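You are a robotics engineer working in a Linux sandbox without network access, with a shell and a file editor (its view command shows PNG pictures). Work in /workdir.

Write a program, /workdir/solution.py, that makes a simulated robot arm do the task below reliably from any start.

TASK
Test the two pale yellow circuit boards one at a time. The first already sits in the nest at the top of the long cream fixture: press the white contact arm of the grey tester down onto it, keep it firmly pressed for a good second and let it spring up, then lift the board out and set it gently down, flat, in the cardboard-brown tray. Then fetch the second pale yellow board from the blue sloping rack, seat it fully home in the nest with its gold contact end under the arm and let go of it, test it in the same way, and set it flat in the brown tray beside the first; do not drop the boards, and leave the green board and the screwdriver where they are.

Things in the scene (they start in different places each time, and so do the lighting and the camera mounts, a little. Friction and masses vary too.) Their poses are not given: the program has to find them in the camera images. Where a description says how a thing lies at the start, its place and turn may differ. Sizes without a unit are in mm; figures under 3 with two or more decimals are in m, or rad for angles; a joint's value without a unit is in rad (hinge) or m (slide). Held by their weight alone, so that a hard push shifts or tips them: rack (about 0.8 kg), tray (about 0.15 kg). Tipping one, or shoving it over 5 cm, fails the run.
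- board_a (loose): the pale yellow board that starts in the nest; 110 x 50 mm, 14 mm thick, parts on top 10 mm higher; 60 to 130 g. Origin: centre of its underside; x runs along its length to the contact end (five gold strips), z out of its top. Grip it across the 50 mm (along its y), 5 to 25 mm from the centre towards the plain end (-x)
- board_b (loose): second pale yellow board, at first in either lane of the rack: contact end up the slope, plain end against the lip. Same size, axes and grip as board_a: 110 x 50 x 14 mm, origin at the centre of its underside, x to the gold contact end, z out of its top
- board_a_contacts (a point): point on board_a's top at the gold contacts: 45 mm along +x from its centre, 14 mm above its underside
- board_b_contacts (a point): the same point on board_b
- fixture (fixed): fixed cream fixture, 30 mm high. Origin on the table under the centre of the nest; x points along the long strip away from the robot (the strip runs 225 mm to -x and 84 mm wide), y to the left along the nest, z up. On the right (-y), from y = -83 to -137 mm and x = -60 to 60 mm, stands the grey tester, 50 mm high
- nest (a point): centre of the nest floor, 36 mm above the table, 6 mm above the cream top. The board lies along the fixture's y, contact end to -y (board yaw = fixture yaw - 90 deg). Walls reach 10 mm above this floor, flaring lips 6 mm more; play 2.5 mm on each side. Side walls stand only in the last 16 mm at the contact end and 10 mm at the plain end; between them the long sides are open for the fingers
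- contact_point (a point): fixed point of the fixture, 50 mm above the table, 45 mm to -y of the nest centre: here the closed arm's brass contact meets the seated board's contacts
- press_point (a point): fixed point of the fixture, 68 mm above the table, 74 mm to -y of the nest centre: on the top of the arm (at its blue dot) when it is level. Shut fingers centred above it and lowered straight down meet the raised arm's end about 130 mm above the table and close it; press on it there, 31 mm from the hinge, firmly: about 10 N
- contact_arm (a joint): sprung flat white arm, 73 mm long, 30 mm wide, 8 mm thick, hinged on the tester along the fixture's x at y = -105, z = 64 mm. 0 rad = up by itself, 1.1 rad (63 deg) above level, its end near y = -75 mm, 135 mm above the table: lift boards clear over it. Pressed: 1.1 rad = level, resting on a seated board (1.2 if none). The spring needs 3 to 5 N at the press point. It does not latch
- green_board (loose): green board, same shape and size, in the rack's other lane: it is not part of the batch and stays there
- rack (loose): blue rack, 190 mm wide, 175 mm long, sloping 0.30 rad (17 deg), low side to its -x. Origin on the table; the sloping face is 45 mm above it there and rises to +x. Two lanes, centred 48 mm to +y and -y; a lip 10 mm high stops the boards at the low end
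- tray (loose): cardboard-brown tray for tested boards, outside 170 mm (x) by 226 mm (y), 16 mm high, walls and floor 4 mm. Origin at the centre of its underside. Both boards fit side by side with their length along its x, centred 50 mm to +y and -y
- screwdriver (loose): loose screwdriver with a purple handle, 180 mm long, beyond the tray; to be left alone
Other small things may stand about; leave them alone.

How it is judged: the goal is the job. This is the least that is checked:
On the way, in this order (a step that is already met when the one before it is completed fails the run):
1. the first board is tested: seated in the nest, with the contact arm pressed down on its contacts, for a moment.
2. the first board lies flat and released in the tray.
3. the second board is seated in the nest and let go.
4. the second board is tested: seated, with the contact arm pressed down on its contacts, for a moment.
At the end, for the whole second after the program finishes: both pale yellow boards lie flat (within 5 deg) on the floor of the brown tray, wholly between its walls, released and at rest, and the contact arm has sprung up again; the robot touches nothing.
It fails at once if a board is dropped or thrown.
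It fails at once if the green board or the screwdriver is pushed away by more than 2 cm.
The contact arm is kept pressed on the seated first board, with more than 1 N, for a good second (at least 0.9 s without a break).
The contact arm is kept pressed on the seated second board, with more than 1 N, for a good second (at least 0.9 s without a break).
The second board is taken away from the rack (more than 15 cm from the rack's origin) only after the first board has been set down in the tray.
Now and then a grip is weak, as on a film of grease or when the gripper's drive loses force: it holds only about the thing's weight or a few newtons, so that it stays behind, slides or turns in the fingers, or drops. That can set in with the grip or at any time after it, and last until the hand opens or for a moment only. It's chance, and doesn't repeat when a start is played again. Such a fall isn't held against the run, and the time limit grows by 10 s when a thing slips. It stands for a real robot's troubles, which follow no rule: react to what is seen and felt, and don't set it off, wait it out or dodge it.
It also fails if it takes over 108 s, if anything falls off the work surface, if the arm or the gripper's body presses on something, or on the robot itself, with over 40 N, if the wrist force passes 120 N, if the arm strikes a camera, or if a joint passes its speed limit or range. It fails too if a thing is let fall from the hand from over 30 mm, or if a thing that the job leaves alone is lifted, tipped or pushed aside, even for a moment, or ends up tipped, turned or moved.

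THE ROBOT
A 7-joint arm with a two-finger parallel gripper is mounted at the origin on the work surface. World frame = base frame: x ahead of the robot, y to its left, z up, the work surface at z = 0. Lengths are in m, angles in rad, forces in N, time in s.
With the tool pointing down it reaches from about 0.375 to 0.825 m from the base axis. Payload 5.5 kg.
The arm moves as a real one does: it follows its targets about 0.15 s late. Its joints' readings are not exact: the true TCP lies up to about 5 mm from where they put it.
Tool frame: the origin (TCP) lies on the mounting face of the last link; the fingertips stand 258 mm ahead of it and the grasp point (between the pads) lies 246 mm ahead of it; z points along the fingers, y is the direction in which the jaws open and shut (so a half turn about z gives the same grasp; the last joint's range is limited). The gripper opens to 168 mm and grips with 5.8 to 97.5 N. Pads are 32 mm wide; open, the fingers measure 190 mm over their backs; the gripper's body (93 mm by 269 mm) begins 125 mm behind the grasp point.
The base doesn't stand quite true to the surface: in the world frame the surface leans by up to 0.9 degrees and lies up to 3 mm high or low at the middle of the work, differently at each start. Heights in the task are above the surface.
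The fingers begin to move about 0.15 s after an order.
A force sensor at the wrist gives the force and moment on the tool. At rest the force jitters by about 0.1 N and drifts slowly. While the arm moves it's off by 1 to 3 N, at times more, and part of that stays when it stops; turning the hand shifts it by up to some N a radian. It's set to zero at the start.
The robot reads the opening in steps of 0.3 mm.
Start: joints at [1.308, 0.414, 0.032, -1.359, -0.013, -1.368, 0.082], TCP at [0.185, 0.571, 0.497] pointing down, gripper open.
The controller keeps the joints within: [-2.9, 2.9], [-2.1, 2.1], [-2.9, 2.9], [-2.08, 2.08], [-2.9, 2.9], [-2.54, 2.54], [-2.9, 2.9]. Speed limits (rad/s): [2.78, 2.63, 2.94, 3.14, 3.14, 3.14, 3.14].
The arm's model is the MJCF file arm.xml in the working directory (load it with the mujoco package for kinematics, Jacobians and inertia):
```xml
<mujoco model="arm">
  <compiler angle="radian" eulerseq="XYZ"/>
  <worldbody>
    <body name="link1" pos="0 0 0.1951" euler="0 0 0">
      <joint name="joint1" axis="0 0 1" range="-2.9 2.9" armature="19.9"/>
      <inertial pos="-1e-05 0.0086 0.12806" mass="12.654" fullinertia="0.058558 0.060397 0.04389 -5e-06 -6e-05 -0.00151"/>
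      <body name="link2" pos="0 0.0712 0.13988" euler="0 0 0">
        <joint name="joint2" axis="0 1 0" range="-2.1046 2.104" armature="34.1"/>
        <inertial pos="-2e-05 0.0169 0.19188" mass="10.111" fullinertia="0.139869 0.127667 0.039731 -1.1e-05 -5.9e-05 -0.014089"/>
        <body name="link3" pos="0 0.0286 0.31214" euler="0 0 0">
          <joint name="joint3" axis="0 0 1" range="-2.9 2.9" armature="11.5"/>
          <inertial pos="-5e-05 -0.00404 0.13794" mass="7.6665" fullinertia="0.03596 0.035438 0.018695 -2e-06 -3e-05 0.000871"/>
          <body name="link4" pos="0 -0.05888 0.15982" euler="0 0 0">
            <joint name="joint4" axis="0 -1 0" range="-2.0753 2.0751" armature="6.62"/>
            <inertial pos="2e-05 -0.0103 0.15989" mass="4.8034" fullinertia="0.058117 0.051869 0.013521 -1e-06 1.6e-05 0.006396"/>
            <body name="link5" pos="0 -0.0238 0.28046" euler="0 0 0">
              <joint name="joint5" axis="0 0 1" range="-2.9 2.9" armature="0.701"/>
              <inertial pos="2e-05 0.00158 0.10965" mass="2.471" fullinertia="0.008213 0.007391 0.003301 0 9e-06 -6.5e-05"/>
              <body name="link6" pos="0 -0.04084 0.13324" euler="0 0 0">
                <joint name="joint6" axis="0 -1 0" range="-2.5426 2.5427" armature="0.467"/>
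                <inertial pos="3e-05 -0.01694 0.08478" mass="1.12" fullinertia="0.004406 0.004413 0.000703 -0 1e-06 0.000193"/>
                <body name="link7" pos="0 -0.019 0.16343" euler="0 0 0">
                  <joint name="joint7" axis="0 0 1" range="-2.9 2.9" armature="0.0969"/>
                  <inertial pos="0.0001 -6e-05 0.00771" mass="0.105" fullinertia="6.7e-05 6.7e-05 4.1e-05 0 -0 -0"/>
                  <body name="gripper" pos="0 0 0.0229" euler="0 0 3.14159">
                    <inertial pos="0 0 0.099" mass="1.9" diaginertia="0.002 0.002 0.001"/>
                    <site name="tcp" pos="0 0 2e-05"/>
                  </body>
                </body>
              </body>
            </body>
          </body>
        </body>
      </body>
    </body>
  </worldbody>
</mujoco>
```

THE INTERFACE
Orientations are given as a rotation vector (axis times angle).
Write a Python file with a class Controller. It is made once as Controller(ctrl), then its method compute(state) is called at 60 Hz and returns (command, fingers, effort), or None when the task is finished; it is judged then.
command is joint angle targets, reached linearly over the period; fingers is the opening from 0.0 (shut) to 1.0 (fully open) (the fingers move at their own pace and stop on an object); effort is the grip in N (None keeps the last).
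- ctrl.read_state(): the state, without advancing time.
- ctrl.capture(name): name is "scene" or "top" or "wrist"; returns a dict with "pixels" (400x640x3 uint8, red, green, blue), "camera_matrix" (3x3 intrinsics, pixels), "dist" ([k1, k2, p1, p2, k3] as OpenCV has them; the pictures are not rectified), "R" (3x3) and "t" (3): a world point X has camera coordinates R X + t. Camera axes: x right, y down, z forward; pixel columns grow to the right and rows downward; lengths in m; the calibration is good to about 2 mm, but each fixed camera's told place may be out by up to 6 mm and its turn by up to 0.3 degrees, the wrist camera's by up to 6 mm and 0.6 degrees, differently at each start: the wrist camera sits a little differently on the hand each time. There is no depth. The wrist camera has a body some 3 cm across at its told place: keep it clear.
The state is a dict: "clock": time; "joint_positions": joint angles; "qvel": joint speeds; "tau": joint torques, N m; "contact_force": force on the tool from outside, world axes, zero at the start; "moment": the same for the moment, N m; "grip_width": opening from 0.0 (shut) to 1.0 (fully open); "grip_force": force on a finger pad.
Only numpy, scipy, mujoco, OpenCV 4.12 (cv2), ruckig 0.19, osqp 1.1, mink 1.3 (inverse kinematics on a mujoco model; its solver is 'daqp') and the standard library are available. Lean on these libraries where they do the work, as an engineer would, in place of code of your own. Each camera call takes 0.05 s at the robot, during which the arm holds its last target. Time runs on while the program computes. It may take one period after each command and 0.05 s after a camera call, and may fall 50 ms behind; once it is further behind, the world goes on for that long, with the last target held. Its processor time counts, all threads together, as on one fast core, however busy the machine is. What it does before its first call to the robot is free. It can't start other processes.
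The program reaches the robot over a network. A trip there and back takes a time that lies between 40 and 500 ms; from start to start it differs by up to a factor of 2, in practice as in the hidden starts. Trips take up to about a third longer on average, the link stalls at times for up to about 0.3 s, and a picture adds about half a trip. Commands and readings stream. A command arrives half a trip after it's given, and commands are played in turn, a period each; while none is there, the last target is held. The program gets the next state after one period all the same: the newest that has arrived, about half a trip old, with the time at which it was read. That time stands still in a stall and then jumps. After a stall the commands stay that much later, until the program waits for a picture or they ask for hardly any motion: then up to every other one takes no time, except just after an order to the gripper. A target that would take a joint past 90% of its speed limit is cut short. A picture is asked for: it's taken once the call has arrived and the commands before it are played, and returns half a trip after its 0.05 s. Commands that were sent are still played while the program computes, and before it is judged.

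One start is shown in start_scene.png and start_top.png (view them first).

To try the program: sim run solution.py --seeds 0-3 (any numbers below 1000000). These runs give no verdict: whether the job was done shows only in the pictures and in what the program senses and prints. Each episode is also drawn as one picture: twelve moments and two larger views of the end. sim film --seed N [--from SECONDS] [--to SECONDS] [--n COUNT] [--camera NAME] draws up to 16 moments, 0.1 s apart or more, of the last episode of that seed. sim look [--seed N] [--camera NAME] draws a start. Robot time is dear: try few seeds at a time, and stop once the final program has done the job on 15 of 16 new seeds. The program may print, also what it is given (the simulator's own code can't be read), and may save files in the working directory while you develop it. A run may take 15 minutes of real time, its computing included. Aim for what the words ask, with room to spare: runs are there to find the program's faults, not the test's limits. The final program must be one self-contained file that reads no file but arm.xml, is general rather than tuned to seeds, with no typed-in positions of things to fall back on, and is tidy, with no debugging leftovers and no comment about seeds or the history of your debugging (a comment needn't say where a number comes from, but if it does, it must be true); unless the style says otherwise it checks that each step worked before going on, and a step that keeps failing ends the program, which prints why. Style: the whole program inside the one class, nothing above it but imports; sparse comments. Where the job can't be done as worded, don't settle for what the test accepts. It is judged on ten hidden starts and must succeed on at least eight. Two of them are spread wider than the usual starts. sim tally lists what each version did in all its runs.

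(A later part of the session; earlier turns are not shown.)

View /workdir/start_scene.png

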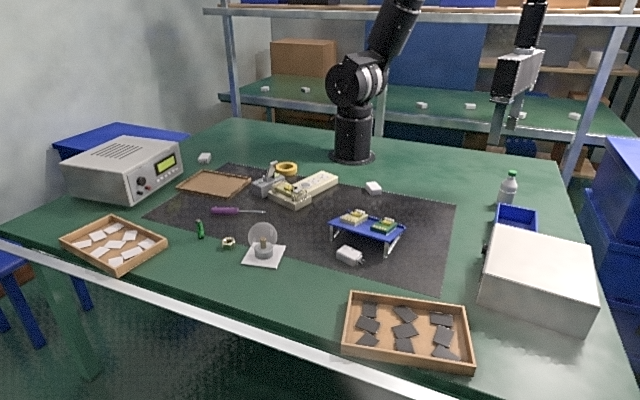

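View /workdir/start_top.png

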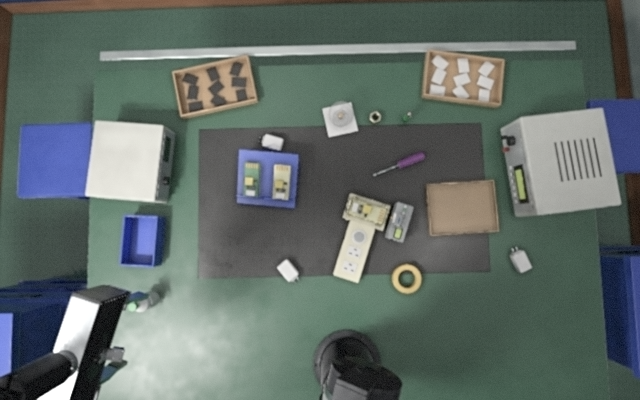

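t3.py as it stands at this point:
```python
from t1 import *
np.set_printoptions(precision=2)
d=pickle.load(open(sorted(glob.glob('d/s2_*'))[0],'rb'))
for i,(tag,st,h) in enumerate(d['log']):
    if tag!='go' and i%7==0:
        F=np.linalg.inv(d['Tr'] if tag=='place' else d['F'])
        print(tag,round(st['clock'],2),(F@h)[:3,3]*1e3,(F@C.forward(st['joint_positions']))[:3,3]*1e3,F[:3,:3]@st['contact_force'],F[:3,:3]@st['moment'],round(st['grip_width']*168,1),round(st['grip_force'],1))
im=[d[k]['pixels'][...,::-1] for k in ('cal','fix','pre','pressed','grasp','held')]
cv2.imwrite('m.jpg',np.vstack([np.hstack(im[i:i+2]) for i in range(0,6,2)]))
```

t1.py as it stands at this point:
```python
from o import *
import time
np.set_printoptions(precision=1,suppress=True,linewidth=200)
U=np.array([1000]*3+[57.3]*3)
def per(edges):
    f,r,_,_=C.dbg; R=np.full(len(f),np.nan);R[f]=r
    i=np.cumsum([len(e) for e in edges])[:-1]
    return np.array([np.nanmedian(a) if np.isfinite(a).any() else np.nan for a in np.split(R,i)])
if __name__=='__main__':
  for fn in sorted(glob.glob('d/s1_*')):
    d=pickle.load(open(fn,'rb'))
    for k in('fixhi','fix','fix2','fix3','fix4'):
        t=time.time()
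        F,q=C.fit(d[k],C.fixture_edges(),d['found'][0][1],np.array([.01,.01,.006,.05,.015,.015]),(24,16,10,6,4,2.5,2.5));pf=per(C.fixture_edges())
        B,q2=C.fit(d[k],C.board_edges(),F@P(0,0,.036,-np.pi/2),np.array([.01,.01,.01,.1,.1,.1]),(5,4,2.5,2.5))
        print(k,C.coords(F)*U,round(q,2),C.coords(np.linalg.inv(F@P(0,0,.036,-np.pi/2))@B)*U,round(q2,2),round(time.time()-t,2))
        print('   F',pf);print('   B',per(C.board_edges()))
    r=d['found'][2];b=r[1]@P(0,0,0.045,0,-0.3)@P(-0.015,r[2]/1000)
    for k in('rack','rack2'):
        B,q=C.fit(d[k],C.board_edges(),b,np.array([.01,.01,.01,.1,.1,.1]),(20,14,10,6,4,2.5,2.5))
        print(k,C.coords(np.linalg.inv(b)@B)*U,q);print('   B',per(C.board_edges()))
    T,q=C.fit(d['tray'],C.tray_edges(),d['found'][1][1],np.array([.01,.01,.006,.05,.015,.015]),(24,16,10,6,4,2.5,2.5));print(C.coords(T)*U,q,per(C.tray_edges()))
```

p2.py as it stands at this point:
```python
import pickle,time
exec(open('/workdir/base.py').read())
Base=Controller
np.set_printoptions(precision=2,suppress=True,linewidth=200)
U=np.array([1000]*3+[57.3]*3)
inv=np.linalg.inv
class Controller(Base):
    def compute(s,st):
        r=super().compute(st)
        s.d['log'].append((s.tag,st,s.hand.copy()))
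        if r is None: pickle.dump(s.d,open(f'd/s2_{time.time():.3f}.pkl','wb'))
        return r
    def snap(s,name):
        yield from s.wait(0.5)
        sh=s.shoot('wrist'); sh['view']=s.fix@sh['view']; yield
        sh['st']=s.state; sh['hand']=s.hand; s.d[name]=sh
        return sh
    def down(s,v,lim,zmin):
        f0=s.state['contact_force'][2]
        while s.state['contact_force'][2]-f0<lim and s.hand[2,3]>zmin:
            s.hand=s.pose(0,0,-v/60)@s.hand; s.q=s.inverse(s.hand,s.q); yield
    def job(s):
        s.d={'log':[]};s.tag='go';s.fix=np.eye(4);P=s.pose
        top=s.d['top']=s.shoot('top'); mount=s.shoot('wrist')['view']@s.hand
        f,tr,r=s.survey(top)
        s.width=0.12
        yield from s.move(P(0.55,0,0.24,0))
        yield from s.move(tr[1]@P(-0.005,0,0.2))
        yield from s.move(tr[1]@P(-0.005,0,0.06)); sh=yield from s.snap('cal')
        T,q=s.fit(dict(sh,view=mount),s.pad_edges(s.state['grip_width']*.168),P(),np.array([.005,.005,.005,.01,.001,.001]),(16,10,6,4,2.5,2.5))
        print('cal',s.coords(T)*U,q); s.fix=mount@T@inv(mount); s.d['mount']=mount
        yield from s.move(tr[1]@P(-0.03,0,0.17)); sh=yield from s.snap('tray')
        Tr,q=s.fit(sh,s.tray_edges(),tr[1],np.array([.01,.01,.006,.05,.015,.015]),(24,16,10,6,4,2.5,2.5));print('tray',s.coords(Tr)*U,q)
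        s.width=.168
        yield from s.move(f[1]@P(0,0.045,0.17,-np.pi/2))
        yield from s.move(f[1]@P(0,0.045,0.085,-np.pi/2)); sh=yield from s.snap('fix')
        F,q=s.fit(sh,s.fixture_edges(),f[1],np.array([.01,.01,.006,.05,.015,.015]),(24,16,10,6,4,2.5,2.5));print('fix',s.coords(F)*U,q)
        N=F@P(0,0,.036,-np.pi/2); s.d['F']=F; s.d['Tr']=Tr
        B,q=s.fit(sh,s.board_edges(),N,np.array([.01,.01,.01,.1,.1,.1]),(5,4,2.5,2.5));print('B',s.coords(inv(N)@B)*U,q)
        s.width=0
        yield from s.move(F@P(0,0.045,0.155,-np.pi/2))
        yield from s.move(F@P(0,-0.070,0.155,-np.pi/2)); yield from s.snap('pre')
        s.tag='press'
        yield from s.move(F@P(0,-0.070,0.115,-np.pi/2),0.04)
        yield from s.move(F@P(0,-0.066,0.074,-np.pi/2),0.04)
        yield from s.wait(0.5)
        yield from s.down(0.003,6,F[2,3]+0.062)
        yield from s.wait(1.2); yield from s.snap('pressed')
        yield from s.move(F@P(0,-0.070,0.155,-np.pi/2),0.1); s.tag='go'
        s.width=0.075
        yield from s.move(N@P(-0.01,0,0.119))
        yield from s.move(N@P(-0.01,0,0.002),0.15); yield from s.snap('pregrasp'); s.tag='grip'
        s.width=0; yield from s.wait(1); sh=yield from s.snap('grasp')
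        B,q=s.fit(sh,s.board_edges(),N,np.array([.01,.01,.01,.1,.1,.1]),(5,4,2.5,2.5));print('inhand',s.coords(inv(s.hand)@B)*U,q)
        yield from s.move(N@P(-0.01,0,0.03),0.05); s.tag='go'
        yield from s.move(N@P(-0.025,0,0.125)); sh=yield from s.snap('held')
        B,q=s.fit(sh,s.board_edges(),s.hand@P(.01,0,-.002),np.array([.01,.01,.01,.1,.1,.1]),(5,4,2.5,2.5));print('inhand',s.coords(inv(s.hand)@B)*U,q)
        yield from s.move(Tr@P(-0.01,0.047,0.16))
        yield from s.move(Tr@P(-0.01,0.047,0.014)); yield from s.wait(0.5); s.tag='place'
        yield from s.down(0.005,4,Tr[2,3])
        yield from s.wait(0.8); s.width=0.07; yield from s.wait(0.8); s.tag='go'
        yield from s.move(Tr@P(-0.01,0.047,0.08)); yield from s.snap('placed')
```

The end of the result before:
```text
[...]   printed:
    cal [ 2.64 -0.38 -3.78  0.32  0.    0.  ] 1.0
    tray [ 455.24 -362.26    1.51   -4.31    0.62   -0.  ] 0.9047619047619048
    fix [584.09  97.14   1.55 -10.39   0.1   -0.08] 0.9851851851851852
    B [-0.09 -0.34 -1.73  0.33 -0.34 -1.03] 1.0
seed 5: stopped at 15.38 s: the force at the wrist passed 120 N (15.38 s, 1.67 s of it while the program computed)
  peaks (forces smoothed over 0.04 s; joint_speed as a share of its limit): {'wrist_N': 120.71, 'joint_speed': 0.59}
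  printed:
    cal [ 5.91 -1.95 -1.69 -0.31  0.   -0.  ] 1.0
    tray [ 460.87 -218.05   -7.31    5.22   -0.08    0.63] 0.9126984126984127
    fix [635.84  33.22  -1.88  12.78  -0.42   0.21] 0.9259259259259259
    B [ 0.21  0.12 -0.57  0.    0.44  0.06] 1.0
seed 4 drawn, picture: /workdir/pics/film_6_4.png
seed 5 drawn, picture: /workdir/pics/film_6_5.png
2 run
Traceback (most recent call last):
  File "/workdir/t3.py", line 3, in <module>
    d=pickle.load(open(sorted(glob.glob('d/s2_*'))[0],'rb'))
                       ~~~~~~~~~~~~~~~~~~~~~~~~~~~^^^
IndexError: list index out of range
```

```bash
cd /workdir; sim film --seed 4 --from 14.6 --to 16.2 --n 6 --camera wrist; sim film --seed 4 --from 14.6 --to 16.2 --n 4
```

View /workdir/pics/film_6_4.png

```text
picture: /workdir/pics/part_0_4.png
picture: /workdir/pics/part_1_4.png
```

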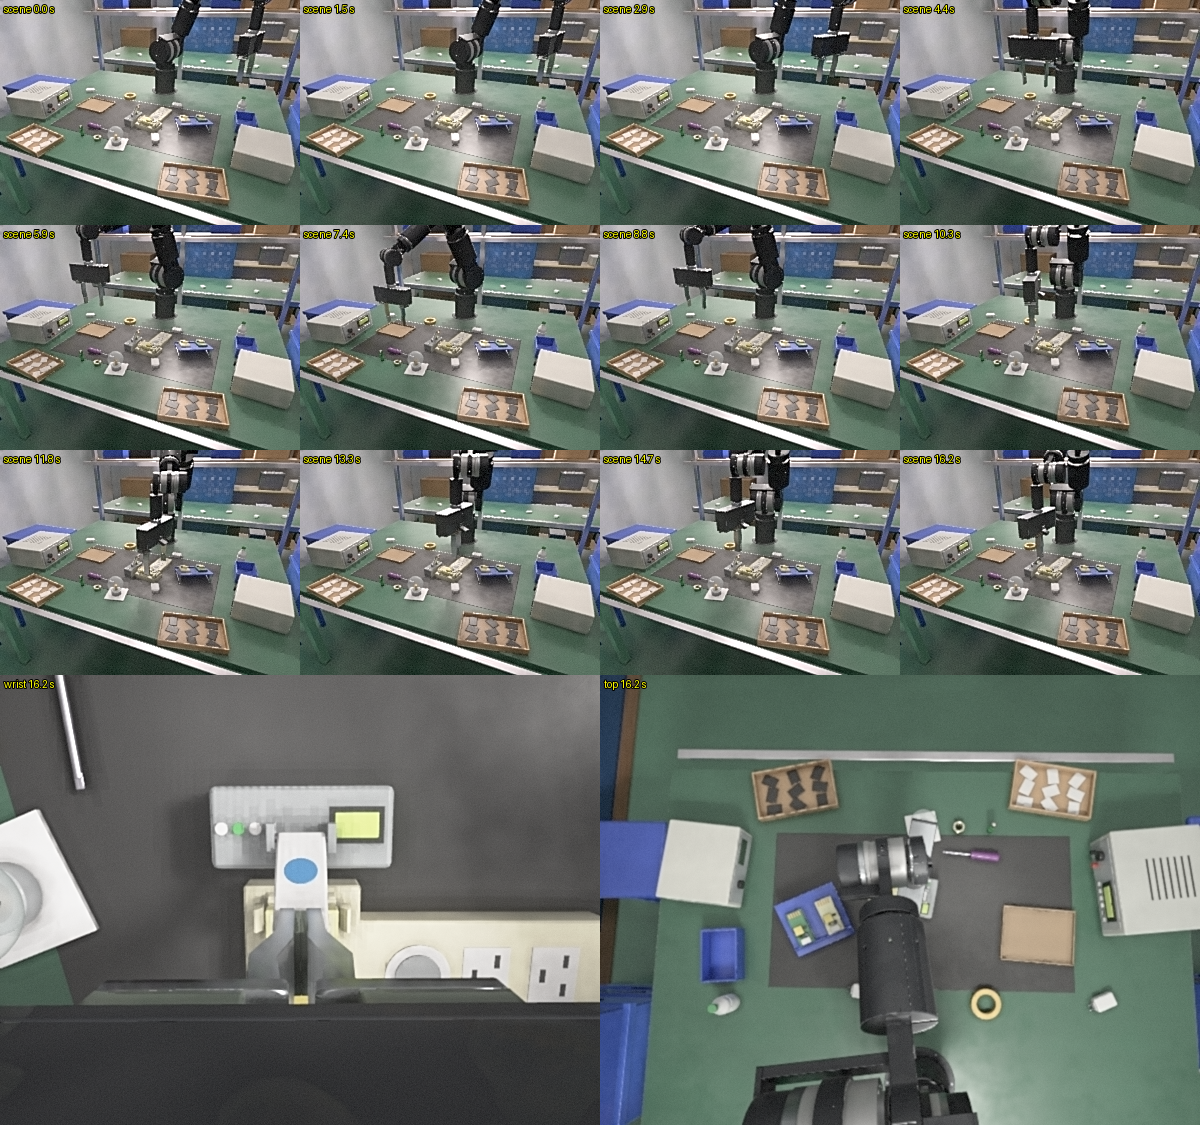

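View /workdir/pics/part_0_4.png

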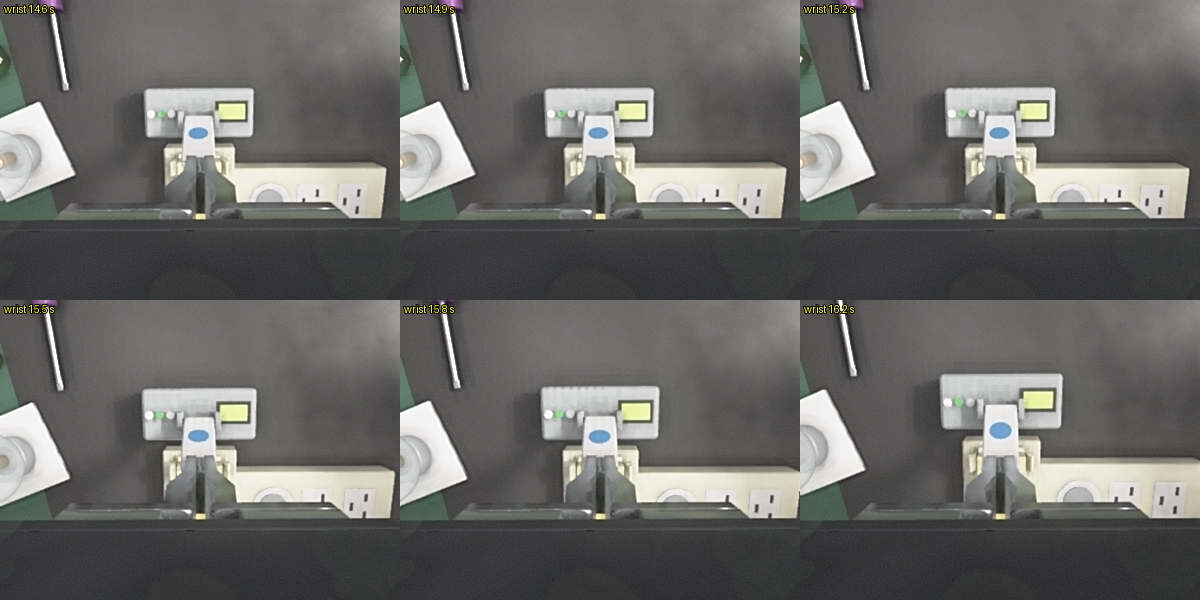

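```bash
cd /workdir; python - <<'E'
s=open('p2.py').read()
a=s.index("        yield from s.move(F@P(0,-0.070,0.155,-np.pi/2)); yield from s.snap('pre')");b=s.index("        yield from s.wait(0.5)\n        yield from s.down(0.003")
s=s[:a]+'''        arc=lambda a:F@P(0,-0.105+.073*np.cos(a)-.004*np.sin(a)-.004,.064+.073*np.sin(a)+.004*np.cos(a),-np.pi/2)
        yield from s.move(P(0,0,.024)@arc(1.1)); yield from s.snap('pre')
        s.tag='press'
        yield from s.move(arc(1.15),0.05)
        for u in np.linspace(0,np.pi,110):
            s.hand=arc(0.3+0.85*(1+np.cos(u))/2); s.q=s.inverse(s.hand,s.q); yield
        yield from s.move(F@P(0,-0.072,0.074,-np.pi/2),0.04)
'''+s[b:]
s=s.replace("        s.d['log'].append","        if np.linalg.norm(st['contact_force'])>50: r=None\n        s.d['log'].append")
open('p2.py','w').write(s)
E
sim run p2.py --seeds 4-5; python t3.py
```

```text
seed 4: ran (40.62 s, 1.71 s of it while the program computed)
  peaks (forces smoothed over 0.04 s; joint_speed as a share of its limit): {'wrist_N': 33.83, 'joint_speed': 0.67}
  printed:
    cal [ 2.64 -0.36 -3.77  0.3   0.    0.  ] 1.0
    tray [ 455.26 -362.24    1.52   -4.3     0.59   -0.05] 0.8968253968253969
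    fix [584.1   97.14   1.57 -10.36   0.09  -0.11] 0.9851851851851852
    B [-0.03 -0.38 -1.72  0.32 -0.46 -1.07] 1.0
    inhand [ 9.48 -0.18 -2.91  0.25  0.65 -0.57] 0.8581081081081081
    inhand [ 7.98 -0.51 -2.98  0.38  1.07 -0.5 ] 0.831081081081081
seed 5: ran (39.65 s, 1.52 s of it while the program computed)
  peaks (forces smoothed over 0.04 s; joint_speed as a share of its limit): {'wrist_N': 45.25, 'joint_speed': 0.59}
  printed:
    cal [ 5.88 -1.94 -1.59 -0.33  0.   -0.  ] 1.0
    tray [ 460.93 -218.     -7.32    5.24   -0.1     0.56] 0.9047619047619048
    fix [635.87  33.15  -1.87  12.77  -0.48   0.24] 0.9407407407407408
    B [ 0.12  0.18 -0.57  0.05  0.68  0.19] 1.0
    inhand [10.38 -0.13 -2.19  0.24 -0.19 -0.36] 0.806060606060606
    inhand [10.19 -0.13 -2.06  0.19  0.11 -0.06] 0.6666666666666666
seed 4 drawn, picture: /workdir/pics/film_8_4.png
seed 5 drawn, picture: /workdir/pics/film_8_5.png
2 run
press 14.88 [ -0.04 -79.58 154.29] [ -0.25 -78.89 154.66] [ 4.91  5.55 -0.01] [ 0.18 -0.14 -0.08] 0.6 0.0
press 15.01 [ -0.03 -80.3  149.44] [ -0.26 -78.87 154.64] [4.78 5.35 0.13] [ 0.17 -0.15 -0.09] 0.6 0.0
press 15.12 [ -0.02 -81.16 143.6 ] [ -0.19 -78.84 154.58] [4.72 5.58 0.1 ] [ 0.18 -0.14 -0.08] 0.6 0.0
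press 15.23 [ -0.01 -82.02 137.77] [  0.35 -79.12 153.66] [5.04 5.33 0.48] [ 0.18 -0.15 -0.09] 0.6 0.0
press 15.35 [ -0.   -82.74 132.87] [  0.79 -79.9  150.69] [5.05 4.83 0.58] [ 0.18 -0.13 -0.08] 0.6 0.0
press 15.47 [  0.   -82.83 132.27] [  0.6  -81.   144.72] [4.31 5.55 0.59] [ 0.17 -0.13 -0.07] 0.6 0.0
press 15.58 [  0.   -82.24 132.04] [  0.06 -82.14 137.6 ] [ 4.76  5.36 -0.15] [ 0.18 -0.13 -0.08] 0.6 0.0
press 15.7 [  0.   -80.52 131.33] [ -0.56 -82.96 132.93] [ 4.46  5.04 -0.29] [ 0.16 -0.13 -0.09] 0.6 0.0
press 15.82 [  0.   -77.76 130.1 ] [ -0.12 -82.67 132.14] [4.52 5.52 0.14] [ 0.18 -0.14 -0.08] 0.6 0.0
press 15.93 [  0.   -74.14 128.26] [  0.4  -82.53 132.13] [4.81 5.4  0.35] [ 0.18 -0.14 -0.08] 0.6 0.0
press 15.98 [  0.   -69.88 125.76] [  0.58 -82.49 131.95] [4.62 5.15 0.21] [ 0.17 -0.13 -0.08] 0.6 0.0
press 16.17 [  0.   -65.27 122.59] [  0.52 -78.9  129.87] [4.79 5.17 0.58] [ 0.11 -0.23 -0.08] 0.6 0.2
press 16.27 [  0.   -60.58 118.77] [  0.14 -76.12 128.67] [4.62 4.64 0.27] [ 0.07 -0.16 -0.07] 0.6 0.2
press 16.39 [  0.   -56.08 114.44] [  0.31 -72.17 127.03] [4.6 4.8 0.7] [ 0.05 -0.09 -0.07] 0.6 0.2
press 16.52 [  0.   -52.   109.78] [  0.34 -67.12 124.02] [4.63 4.7  0.9 ] [ 0.06 -0.09 -0.08] 0.6 0.3
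press 16.63 [  0.   -48.5  105.05] [  0.21 -62.31 120.3 ] [5.64 5.13 1.66] [ 0.25 -0.16 -0.08] 0.6 0.7
press 16.74 [  0.   -45.67 100.52] [  0.15 -57.99 116.43] [5.01 5.83 1.7 ] [ 0.35 -0.14 -0.07] 0.6 0.9
press 16.87 [  0.   -43.5   96.48] [  0.11 -53.46 111.59] [4.47 6.94 2.41] [ 0.54 -0.09 -0.08] 0.6 1.1
press 16.98 [  0.   -41.97  93.19] [  0.05 -49.7  106.89] [4.39 7.03 3.07] [ 0.71 -0.03 -0.08] 0.6 1.3
press 17.1 [  0.   -41.    90.84] [ -0.02 -46.59 102.25] [4.2  7.59 2.68] [ 0.85  0.02 -0.08] 0.6 1.3
press 17.22 [  0.   -40.51  89.59] [ -0.03 -44.15  98.02] [4.33 7.75 2.95] [ 0.87  0.02 -0.09] 0.6 1.3
press 17.33 [  0.   -40.57  89.33] [ -0.1  -42.42  94.39] [4.31 7.97 2.44] [ 0.82  0.01 -0.1 ] 0.6 1.1
press 17.44 [  0.   -43.9   87.71] [ -0.11 -41.32  91.86] [4.38 7.4  2.03] [ 0.74  0.01 -0.09] 0.6 1.0
press 17.55 [  0.   -48.64  85.4 ] [ -0.1  -40.67  90.24] [4.2  7.39 1.86] [ 0.7   0.04 -0.08] 0.6 1.0
press 17.68 [  0.   -53.38  83.08] [ -0.01 -40.4   89.32] [4.3  7.16 2.17] [ 0.61  0.07 -0.08] 0.6 0.9
press 17.8 [  0.   -58.12  80.77] [ -0.17 -40.86  87.99] [5.02 7.8  2.6 ] [ 0.75 -0.2  -0.09] 0.6 0.9
press 17.92 [  0.   -62.86  78.46] [ -0.5  -45.    85.75] [4.59 7.58 1.76] [ 0.7  -0.14 -0.1 ] 0.6 0.9
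press 18.02 [  0.   -67.6   76.15] [ -0.43 -50.54  83.44] [4.73 6.15 2.2 ] [ 0.44 -0.12 -0.08] 0.6 0.7
press 18.13 [  0.  -71.6  74.2] [ -0.23 -55.85  81.23] [4.81 6.62 2.09] [ 0.49 -0.12 -0.08] 0.6 0.7
press 18.25 [  0. -72.  74.] [ -0.05 -61.38  78.98] [4.78 6.19 1.46] [ 0.52 -0.12 -0.08] 0.6 0.8
press 18.38 [  0. -72.  74.] [  0.03 -66.98  76.41] [4.67 6.63 2.07] [ 0.61 -0.13 -0.09] 0.6 1.0
press 18.49 [  0. -72.  74.] [ -0.1  -70.68  74.66] [4.68 6.56 2.14] [ 0.62 -0.15 -0.09] 0.6 1.1
press 18.62 [  0. -72.  74.] [ -0.07 -72.2   74.05] [4.44 6.8  2.37] [ 0.65 -0.02 -0.09] 0.6 1.1
press 18.73 [  0. -72.  74.] [ -0.02 -72.18  74.03] [3.97 6.96 2.4 ] [ 0.64  0.07 -0.07] 0.6 1.1
press 18.83 [  0.   -72.    73.65] [ -0.02 -72.16  74.  ] [3.95 7.01 2.57] [ 0.67  0.09 -0.07] 0.6 1.1
press 18.97 [  0.  -72.   73.3] [ -0.02 -72.18  73.99] [3.91 7.09 2.51] [ 0.69  0.11 -0.08] 0.6 1.1
press 19.08 [  0.   -72.    72.95] [  0.02 -72.19  73.92] [3.93 6.75 2.55] [ 0.63  0.13 -0.08] 0.6 1.1
press 19.19 [  0.  -72.   72.6] [ -0.01 -72.19  73.74] [3.71 6.95 2.47] [ 0.63  0.14 -0.07] 0.6 1.1
press 19.32 [  0.   -72.    72.25] [  0.01 -72.17  73.29] [4.2  6.99 2.53] [ 0.67  0.07 -0.08] 0.6 1.1
press 19.43 [  0.  -72.   71.9] [  0.01 -72.19  72.89] [4.04 7.05 2.5 ] [ 0.69  0.02 -0.08] 0.6 1.1
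press 19.55 [  0.   -72.    71.55] [  0.05 -72.17  72.58] [4.28 7.31 2.53] [ 0.7  -0.01 -0.08] 0.6 1.1
press 19.68 [  0.   -71.99  71.2 ] [  0.02 -72.14  72.2 ] [4.51 7.28 2.69] [ 0.72 -0.03 -0.09] 0.6 1.1
press 19.78 [  0.01 -71.99  70.85] [  0.04 -72.14  71.88] [4.33 7.44 2.63] [ 0.74 -0.05 -0.09] 0.6 1.1
press 19.9 [  0.01 -71.99  70.5 ] [  0.04 -72.16  71.55] [4.52 7.44 2.74] [ 0.75 -0.08 -0.09] 0.6 1.2
press 20.02 [  0.01 -71.99  70.15] [  0.08 -72.15  71.2 ] [4.74 7.43 2.49] [ 0.75 -0.11 -0.09] 0.6 1.2
press 20.13 [  0.01 -71.99  69.8 ] [  0.03 -72.15  70.82] [4.75 7.51 2.54] [ 0.76 -0.12 -0.09] 0.6 1.2
press 20.25 [  0.01 -71.99  69.45] [  0.04 -72.17  70.49] [4.73 7.45 2.77] [ 0.77 -0.14 -0.09] 0.6 1.2
press 20.37 [  0.01 -71.99  69.1 ] [  0.04 -72.16  70.16] [4.92 7.38 2.61] [ 0.77 -0.16 -0.09] 0.6 1.2
press 20.48 [  0.01 -71.99  68.75] [  0.   -72.21  69.78] [5.04 7.36 2.83] [ 0.79 -0.17 -0.1 ] 0.6 1.2
press 20.6 [  0.01 -71.99  68.4 ] [  0.   -72.19  69.42] [4.99 7.47 2.67] [ 0.79 -0.18 -0.1 ] 0.6 1.2
press 20.72 [  0.01 -71.99  68.05] [ -0.04 -72.16  69.06] [5.01 7.32 2.77] [ 0.79 -0.17 -0.09] 0.6 1.2
press 20.83 [  0.01 -71.99  67.7 ] [ -0.03 -72.1   68.69] [5.39 5.67 2.61] [ 0.32 -0.29 -0.09] 0.6 1.2
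press 20.95 [  0.01 -71.99  67.35] [ -0.04 -72.04  68.34] [5.14 5.62 2.56] [ 0.25 -0.3  -0.09] 0.6 1.2
press 21.07 [  0.01 -71.99  67.  ] [  0.02 -72.07  67.99] [4.62 7.12 2.88] [ 0.69 -0.12 -0.1 ] 0.6 1.3
press 21.18 [  0.01 -71.99  66.65] [ -0.04 -71.99  67.67] [3.71 7.38 8.09] [ 0.67  0.17 -0.11] 0.6 3.9
press 21.3 [  0.01 -71.99  66.65] [ -0.03 -72.    67.65] [ 2.14  7.35 12.88] [ 0.65  0.61 -0.11] 0.6 6.3
press 21.42 [  0.01 -71.99  66.65] [ -0.   -71.97  67.6 ] [ 0.71  7.56 18.98] [ 0.66  1.09 -0.12] 0.6 9.4
press 21.51 [  0.01 -71.99  66.65] [  0.02 -71.98  67.61] [ 0.05  7.73 21.05] [ 0.65  1.28 -0.12] 0.6 10.4
press 21.65 [  0.01 -71.99  66.65] [ -0.02 -72.02  67.58] [-0.36  7.45 21.21] [ 0.63  1.37 -0.13] 0.6 10.4
press 21.76 [  0.01 -71.99  66.65] [ -0.01 -72.    67.6 ] [-0.36  7.43 21.28] [ 0.63  1.37 -0.12] 0.6 10.4
press 21.88 [  0.01 -71.99  66.65] [  0.06 -71.97  67.63] [-0.37  7.39 21.31] [ 0.63  1.38 -0.12] 0.6 10.4
press 22.0 [  0.01 -71.99  66.65] [  0.02 -71.99  67.61] [-0.25  7.48 21.31] [ 0.64  1.38 -0.12] 0.6 10.4
press 22.12 [  0.01 -71.99  66.65] [ -0.02 -72.    67.56] [-0.27  7.55 21.18] [ 0.63  1.38 -0.12] 0.6 10.4
press 22.23 [  0.01 -71.99  66.65] [  0.03 -71.96  67.61] [-0.27  7.52 21.29] [ 0.63  1.37 -0.13] 0.6 10.4
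press 22.34 [  0.01 -71.99  66.65] [  0.03 -72.    67.58] [-0.24  7.47 21.17] [ 0.64  1.38 -0.13] 0.6 10.4
press 22.47 [  0.01 -71.99  66.65] [  0.02 -71.99  67.59] [-0.32  7.48 21.26] [ 0.63  1.37 -0.12] 0.6 10.4
press 22.58 [  0.01 -71.99  66.65] [  0.04 -72.    67.61] [-0.28  7.41 21.3 ] [ 0.64  1.38 -0.12] 0.6 10.4
press 22.7 [  0.01 -71.99  66.65] [  0.04 -71.97  67.6 ] [-0.43  7.61 21.27] [ 0.64  1.37 -0.13] 0.6 10.4
press 22.82 [  0.01 -71.99  66.65] [ -0.03 -71.98  67.59] [-0.22  7.52 21.2 ] [ 0.63  1.38 -0.12] 0.6 10.4
press 23.21 [  0.01 -71.98  66.69] [  0.02 -72.    67.61] [-0.39  7.53 21.25] [ 0.63  1.38 -0.13] 0.6 10.4
press 23.32 [  0.01 -71.91  70.01] [  0.   -71.95  67.57] [-0.2   7.56 21.25] [ 0.63  1.37 -0.12] 0.6 10.4
press 23.45 [  0.01 -71.68  80.41] [  0.02 -72.    67.59] [-0.32  7.38 21.34] [ 0.64  1.38 -0.13] 0.6 10.4
press 23.56 [  0.01 -71.41  92.07] [ -0.01 -72.    67.58] [-0.35  7.61 21.21] [ 0.63  1.38 -0.13] 0.6 10.4
press 23.68 [  0.01 -71.15 103.74] [ -1.42 -72.41  69.13] [6.28 5.62 1.15] [ 0.28 -0.6  -0.1 ] 0.6 1.0
press 23.8 [  0.01 -70.89 115.41] [ -2.87 -73.11  79.08] [4.46 3.33 1.  ] [-0.17 -0.03 -0.07] 0.6 0.5
press 23.92 [  0.   -70.63 127.08] [ -0.57 -72.41  93.24] [ 5.63  3.57 -0.15] [-0.08 -0.12 -0.07] 0.6 0.4
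press 24.03 [  0.   -70.37 138.74] [  0.32 -72.06 106.35] [5.37 5.29 0.63] [-0.04 -0.15 -0.07] 0.6 0.3
press 24.15 [  0.   -70.12 149.83] [  0.43 -71.72 118.29] [ 5.26  5.18 -0.05] [ 0.01 -0.14 -0.08] 0.6 0.2
press 24.26 [  0.  -70.  154.8] [  0.41 -71.72 129.02] [ 4.78  5.71 -0.75] [ 0.18 -0.15 -0.08] 0.6 0.0
grip 27.11 [ 0. 10. 38.] [-0.08  9.6  37.61] [4.58 5.37 0.19] [ 0.18 -0.14 -0.07] 74.9 0.0
grip 27.23 [ 0. 10. 38.] [-0.09  9.61 37.59] [4.59 5.53 0.12] [ 0.18 -0.13 -0.08] 74.9 0.0
grip 27.35 [ 0. 10. 38.] [-0.12  9.61 37.59] [4.65 5.43 0.19] [ 0.18 -0.14 -0.08] 73.5 0.0
grip 27.47 [ 0. 10. 38.] [-0.11  9.59 37.56] [ 4.55  5.34 -0.01] [ 0.18 -0.14 -0.08] 53.0 0.0
grip 27.57 [ 0. 10. 38.] [-0.07  9.65 37.61] [4.69 5.11 1.06] [ 0.11 -0.15 -0.07] 49.9 40.0
grip 27.7 [ 0. 10. 38.] [-0.05  9.66 37.7 ] [ 4.52  5.62 -0.62] [ 0.19 -0.13 -0.08] 49.9 40.0
grip 27.81 [ 0. 10. 38.] [ 0.02  9.72 37.9 ] [ 4.59  5.38 -0.75] [ 0.18 -0.14 -0.09] 49.9 40.0
grip 27.93 [ 0. 10. 38.] [ 0.08  9.7  38.  ] [ 4.65  5.4  -0.53] [ 0.18 -0.13 -0.08] 49.9 40.0
grip 28.05 [ 0. 10. 38.] [ 0.09  9.75 38.02] [ 4.63  5.37 -0.81] [ 0.18 -0.14 -0.08] 49.9 40.0
grip 28.15 [ 0. 10. 38.] [ 0.11  9.75 38.05] [ 4.56  5.5  -0.8 ] [ 0.18 -0.13 -0.08] 49.9 40.0
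grip 28.29 [ 0. 10. 38.] [ 0.09  9.75 38.05] [ 4.65  5.4  -0.67] [ 0.18 -0.13 -0.08] 49.9 40.0
grip 28.4 [ 0. 10. 38.] [ 0.12  9.71 38.04] [ 4.7   5.24 -0.68] [ 0.18 -0.14 -0.08] 49.9 40.0
grip 28.52 [ 0. 10. 38.] [ 0.09  9.73 38.02] [ 4.64  5.42 -0.61] [ 0.18 -0.14 -0.07] 49.9 40.0
grip 28.9 [ 0.   10.   39.56] [ 0.1   9.74 38.06] [ 4.68  5.35 -0.75] [ 0.18 -0.13 -0.07] 49.9 40.0
grip 29.03 [ 0.  10.  45.1] [ 0.09  9.73 38.04] [ 4.78  5.36 -0.69] [ 0.17 -0.14 -0.08] 49.9 40.0
grip 29.15 [ 0.   10.   50.94] [ 0.17  9.75 38.22] [ 4.49  5.55 -1.21] [ 0.17 -0.12 -0.08] 49.9 40.0
grip 29.27 [ 0.   10.   56.77] [ 0.21  9.78 40.3 ] [ 5.31  5.06 -1.4 ] [ 0.22 -0.22 -0.08] 49.9 40.0
grip 29.38 [ 0.   10.   62.59] [-1.3   9.09 45.16] [ 4.51  5.5  -1.05] [ 0.18 -0.13 -0.08] 49.9 40.0
grip 29.5 [ 0.   10.   65.92] [-0.26  9.52 51.71] [ 5.    5.28 -1.28] [ 0.18 -0.15 -0.08] 49.9 40.0
place 34.59 [-10.    47.    13.75] [-10.98  47.    13.75] [ 0.34  4.17 -1.1 ] [ 0.14 -0.02 -0.04] 49.9 40.0
place 34.7 [-9.99 47.   13.17] [-10.52  46.69  13.73] [ 0.12  4.29 -0.67] [ 0.15 -0.   -0.04] 49.9 40.0
place 34.83 [-9.99 47.   12.58] [-10.35  46.63  13.72] [-0.02  4.61 -0.95] [ 0.15 -0.01 -0.04] 49.9 40.0
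place 34.93 [-9.98 47.   12.  ] [-10.03  46.46  13.71] [ 0.09  4.35 -0.66] [ 0.14 -0.02 -0.04] 49.9 40.0
place 35.06 [-9.97 47.   11.42] [-10.    46.47  13.5 ] [-0.01  4.43 -0.82] [ 0.15 -0.01 -0.04] 49.9 40.0
place 35.17 [-9.97 47.   10.83] [-9.87 46.39 13.37] [-0.15  4.48 -0.69] [ 0.15 -0.01 -0.05] 49.9 40.0
place 35.29 [-9.96 47.   10.25] [-9.83 46.4  12.75] [ 0.09  4.36 -0.72] [ 0.15 -0.   -0.04] 49.9 40.0
place 35.4 [-9.96 47.    9.67] [-10.08  46.52  11.79] [-0.16  4.41 -0.93] [ 0.14 -0.01 -0.04] 49.9 40.0
place 35.52 [-9.95 47.    9.08] [-10.24  46.61  10.86] [ 0.06  4.38 -0.91] [ 0.15 -0.01 -0.04] 49.9 40.0
place 35.64 [-9.94 47.    8.5 ] [-10.25  46.61  10.22] [-0.06  4.45 -0.79] [ 0.14 -0.   -0.04] 49.9 40.0
place 35.76 [-9.94 47.01  7.92] [-10.21  46.64   9.63] [ 0.06  4.65 -0.64] [ 0.14 -0.01 -0.04] 49.9 40.0
place 35.87 [-9.93 47.01  7.33] [-10.09  46.75   9.06] [-0.12  4.34 -0.72] [ 0.15 -0.01 -0.05] 49.9 40.0
place 35.98 [-9.93 47.01  6.75] [-9.96 46.89  8.49] [0.15 4.25 0.88] [ 0.16  0.03 -0.04] 49.9 40.0
place 36.11 [-9.93 47.01  6.75] [-9.91 46.89  8.21] [-0.9  6.6 18.6] [ 1.12  0.55 -0.04] 49.9 40.0
place 36.21 [-9.93 47.01  6.75] [-9.88 46.89  8.18] [-2.58  7.75 25.86] [ 1.64  1.01 -0.02] 49.9 40.0
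place 36.33 [-9.93 47.01  6.75] [-9.86 46.88  8.16] [-3.67  8.76 33.07] [ 2.05  1.32 -0.03] 49.9 40.0
place 36.46 [-9.93 47.01  6.75] [-9.89 46.91  8.15] [-4.07  8.89 33.13] [ 2.12  1.42 -0.02] 49.9 40.0
place 36.58 [-9.93 47.01  6.75] [-9.86 46.87  8.18] [-4.01  9.   33.27] [ 2.13  1.43 -0.02] 49.9 40.0
place 36.69 [-9.93 47.01  6.75] [-9.91 46.88  8.13] [-4.09  8.93 33.44] [ 2.12  1.44 -0.01] 49.9 40.0
place 36.81 [-9.93 47.01  6.75] [-9.95 46.86  8.12] [-4.09  8.89 33.37] [ 2.13  1.43 -0.02] 49.9 40.0
place 36.92 [-9.93 47.01  6.75] [-9.91 46.88  8.11] [-4.04  8.87 33.27] [ 2.13  1.44 -0.03] 49.9 40.0
place 37.03 [-9.93 47.01  6.75] [-9.88 46.89  8.14] [-4.09  9.02 33.34] [ 2.13  1.44 -0.02] 49.9 40.0
place 37.16 [-9.93 47.01  6.75] [-9.35 46.64  7.87] [1.08 3.82 1.28] [ 0.06 -0.16 -0.04] 53.3 0.0
place 37.26 [-9.93 47.01  6.75] [-9.75 46.85  6.95] [-0.29  4.55 -0.09] [ 0.17 -0.01 -0.04] 67.0 0.0
place 37.27 [-9.93 47.01  6.75] [-9.82 46.87  6.88] [-0.41  4.67 -0.18] [ 0.17  0.01 -0.04] 67.6 0.0
place 37.51 [-9.93 47.01  6.75] [-10.01  46.99   6.55] [0.02 4.55 0.04] [ 0.15 -0.01 -0.04] 69.9 0.0
```

```bash
cd /workdir; cat > t4.py <<'E'
from t1 import *
out=[]
for fn in sorted(glob.glob('d/s2_*')):
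    d=pickle.load(open(fn,'rb'));row=[]
    for k in('grasp','held','placed'):
        sh=d[k];g=sh['hand']@P(.01,0,-.002) if k!='placed' else d['Tr']@P(0,.047,.005)
        B,q=C.fit(sh,C.board_edges(),g,np.array([.01,.01,.01,.1,.1,.1]),(5,4,2.5,2.5))
        print(k,C.coords(np.linalg.inv(g)@B)*U,q,per(C.board_edges()))
        im=cv2.resize(sh['pixels'][110:330,250:390,::-1],None,fx=3,fy=3,interpolation=cv2.INTER_CUBIC)
        f,r,seen,uv=C.dbg
        for p,e in zip(seen,r): cv2.circle(im,tuple(((p-[250,110])*3+1).round().astype(int).tolist()),1,(0,160,0) if abs(e)<1 else (0,0,255),-1)
        row.append(im)
    out.append(np.hstack(row))
cv2.imwrite('m.jpg',np.vstack(out))
E
python t4.py
```

View /workdir/m.jpg

```text
grasp [-0.5 -0.2 -0.9  0.2  0.6 -0.6] 0.8581081081081081 [ nan -1.  -0.5  0.  -0.2 -0.3 -0.4  0.   nan -0.3  0.5 -0.2 -0.7  0.  -0.5  0.5  0.1 -0.1 -0.3  0.2  0.1 -0.  -0.1  0.4  0.5  0.2  0.   0.   0.3 -0.   0.   0.   0.3 -0.5]
held [-2.  -0.5 -1.   0.4  1.1 -0.5] 0.831081081081081 [ nan  0.4 -0.5 -0.4 -0.3 -0.5 -0.3 -0.   nan -0.2  0.5 -0.  -0.7  0.  -0.5  0.5 -0.   0.  -0.2  0.1  0.  -0.   0.   0.2  0.5  0.2  0.  -0.1  0.5 -0.   0.  -0.3  0.5 -0.3]
placed [-0.6  0.1  1.5 -0.1  0.1  1. ] 0.9939393939393939 [ 0.3  0.3 -0.2 -0.  -0.4 -0.2  0.   0.2 -0.3 -0.3  0.3 -0.  -0.   0.1  0.2  0.3  0.2  0.  -0.   0.3  0.5  0.   0.6  0.1  0.2  0.   0.5  0.   0.2  0.3  0.2  0.  -0.   0. ]
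grasp [ 0.4 -0.1 -0.2  0.2 -0.2 -0.4] 0.806060606060606 [ 0.2  0.   0.   0.2 -0.1  0.   0.3  0.5  nan  0.   1.  -0.  -0.5  0.  -0.  -0.1  0.3 -0.   0.2 -1.   0.  -0.3 -0.  -0.1  0.3 -0.   0.2 -1.   0.   0.2 -0.3 -0.6 -0.2 -0. ]
held [ 0.2 -0.1 -0.1  0.2  0.1 -0.1] 0.6666666666666666 [-1.1  1.7  0.7  0.7 -0.3  0.   0.1  0.2  nan  0.   0.5 -0.3 -0.5 -0.   0.2 -0.3  0.2 -0.   0.3 -1.1  0.  -0.3  0.3 -0.3  0.3  0.2  0.2 -0.8  0.3  0.2 -0.1 -0.6 -0.2 -0.1]
placed [ 0.2 -0.2  0.6 -0.2 -0.1  0.3] 0.9939393939393939 [ 0.   0.  -0.3 -0.5 -0.   0.   0.2  0.   0.  -0.3 -0.3  0.  -0.3 -0.  -0.1  0.   0.2  0.5 -0.3  0.  -0.3  0.  -0.   0.1  0.2  0.3 -0.3  0.   0.2  0.3 -0.5  0.1 -0.3  0.3]
```

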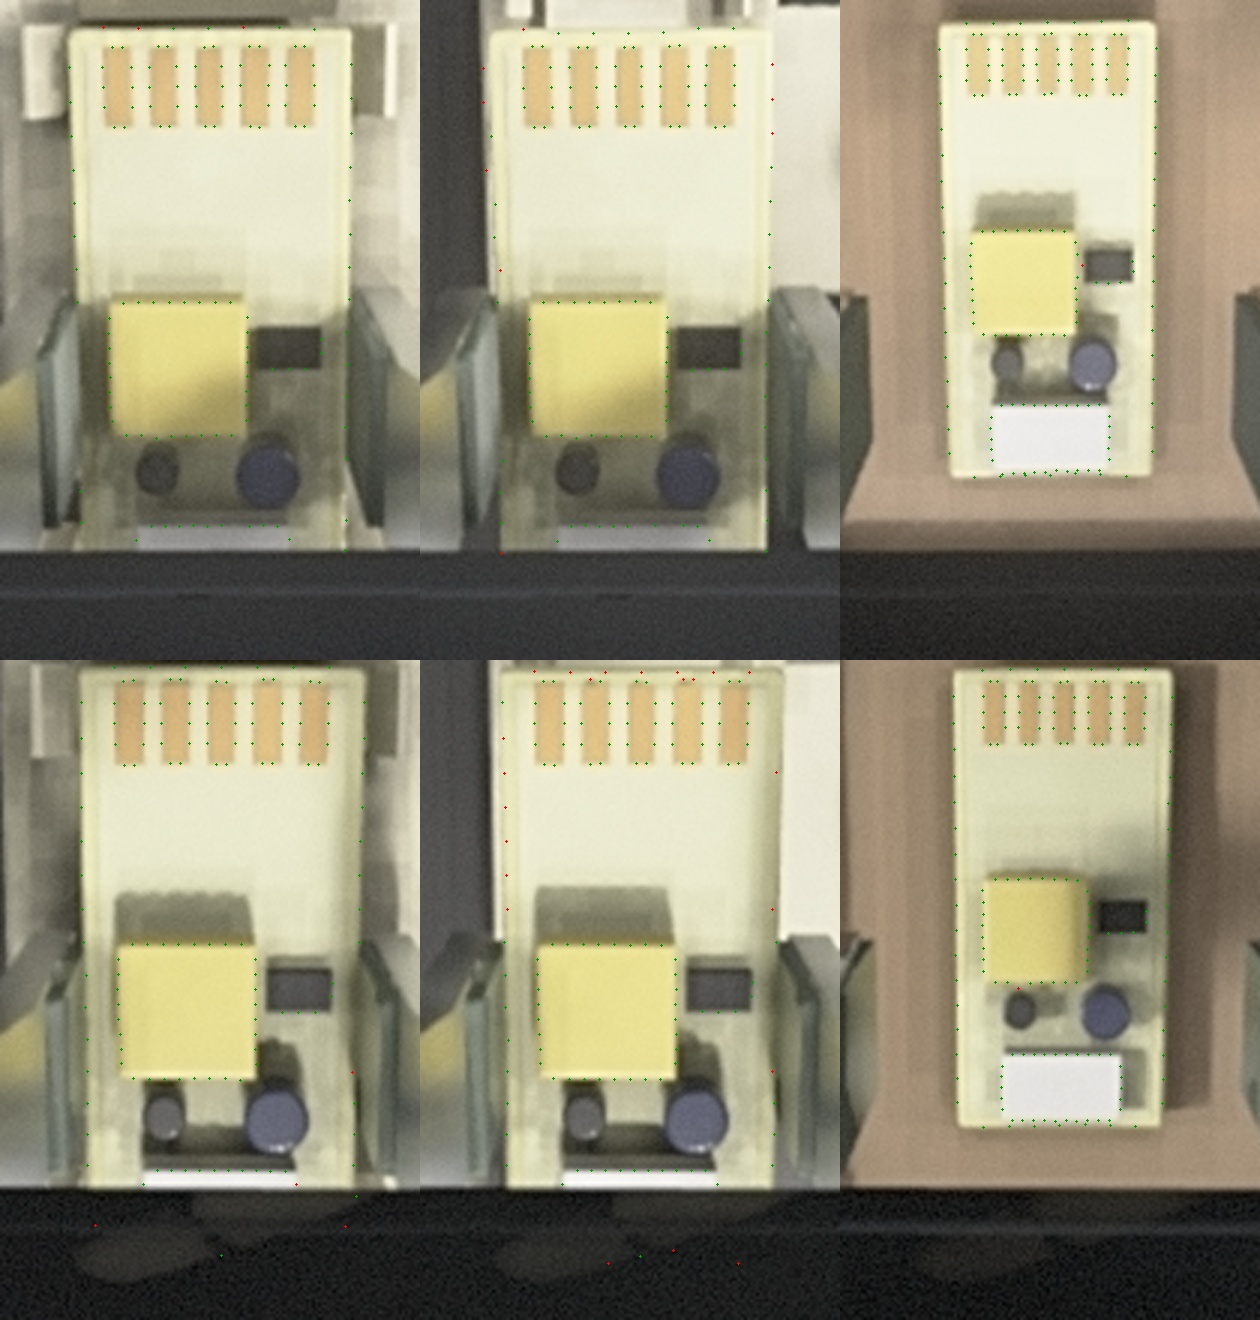

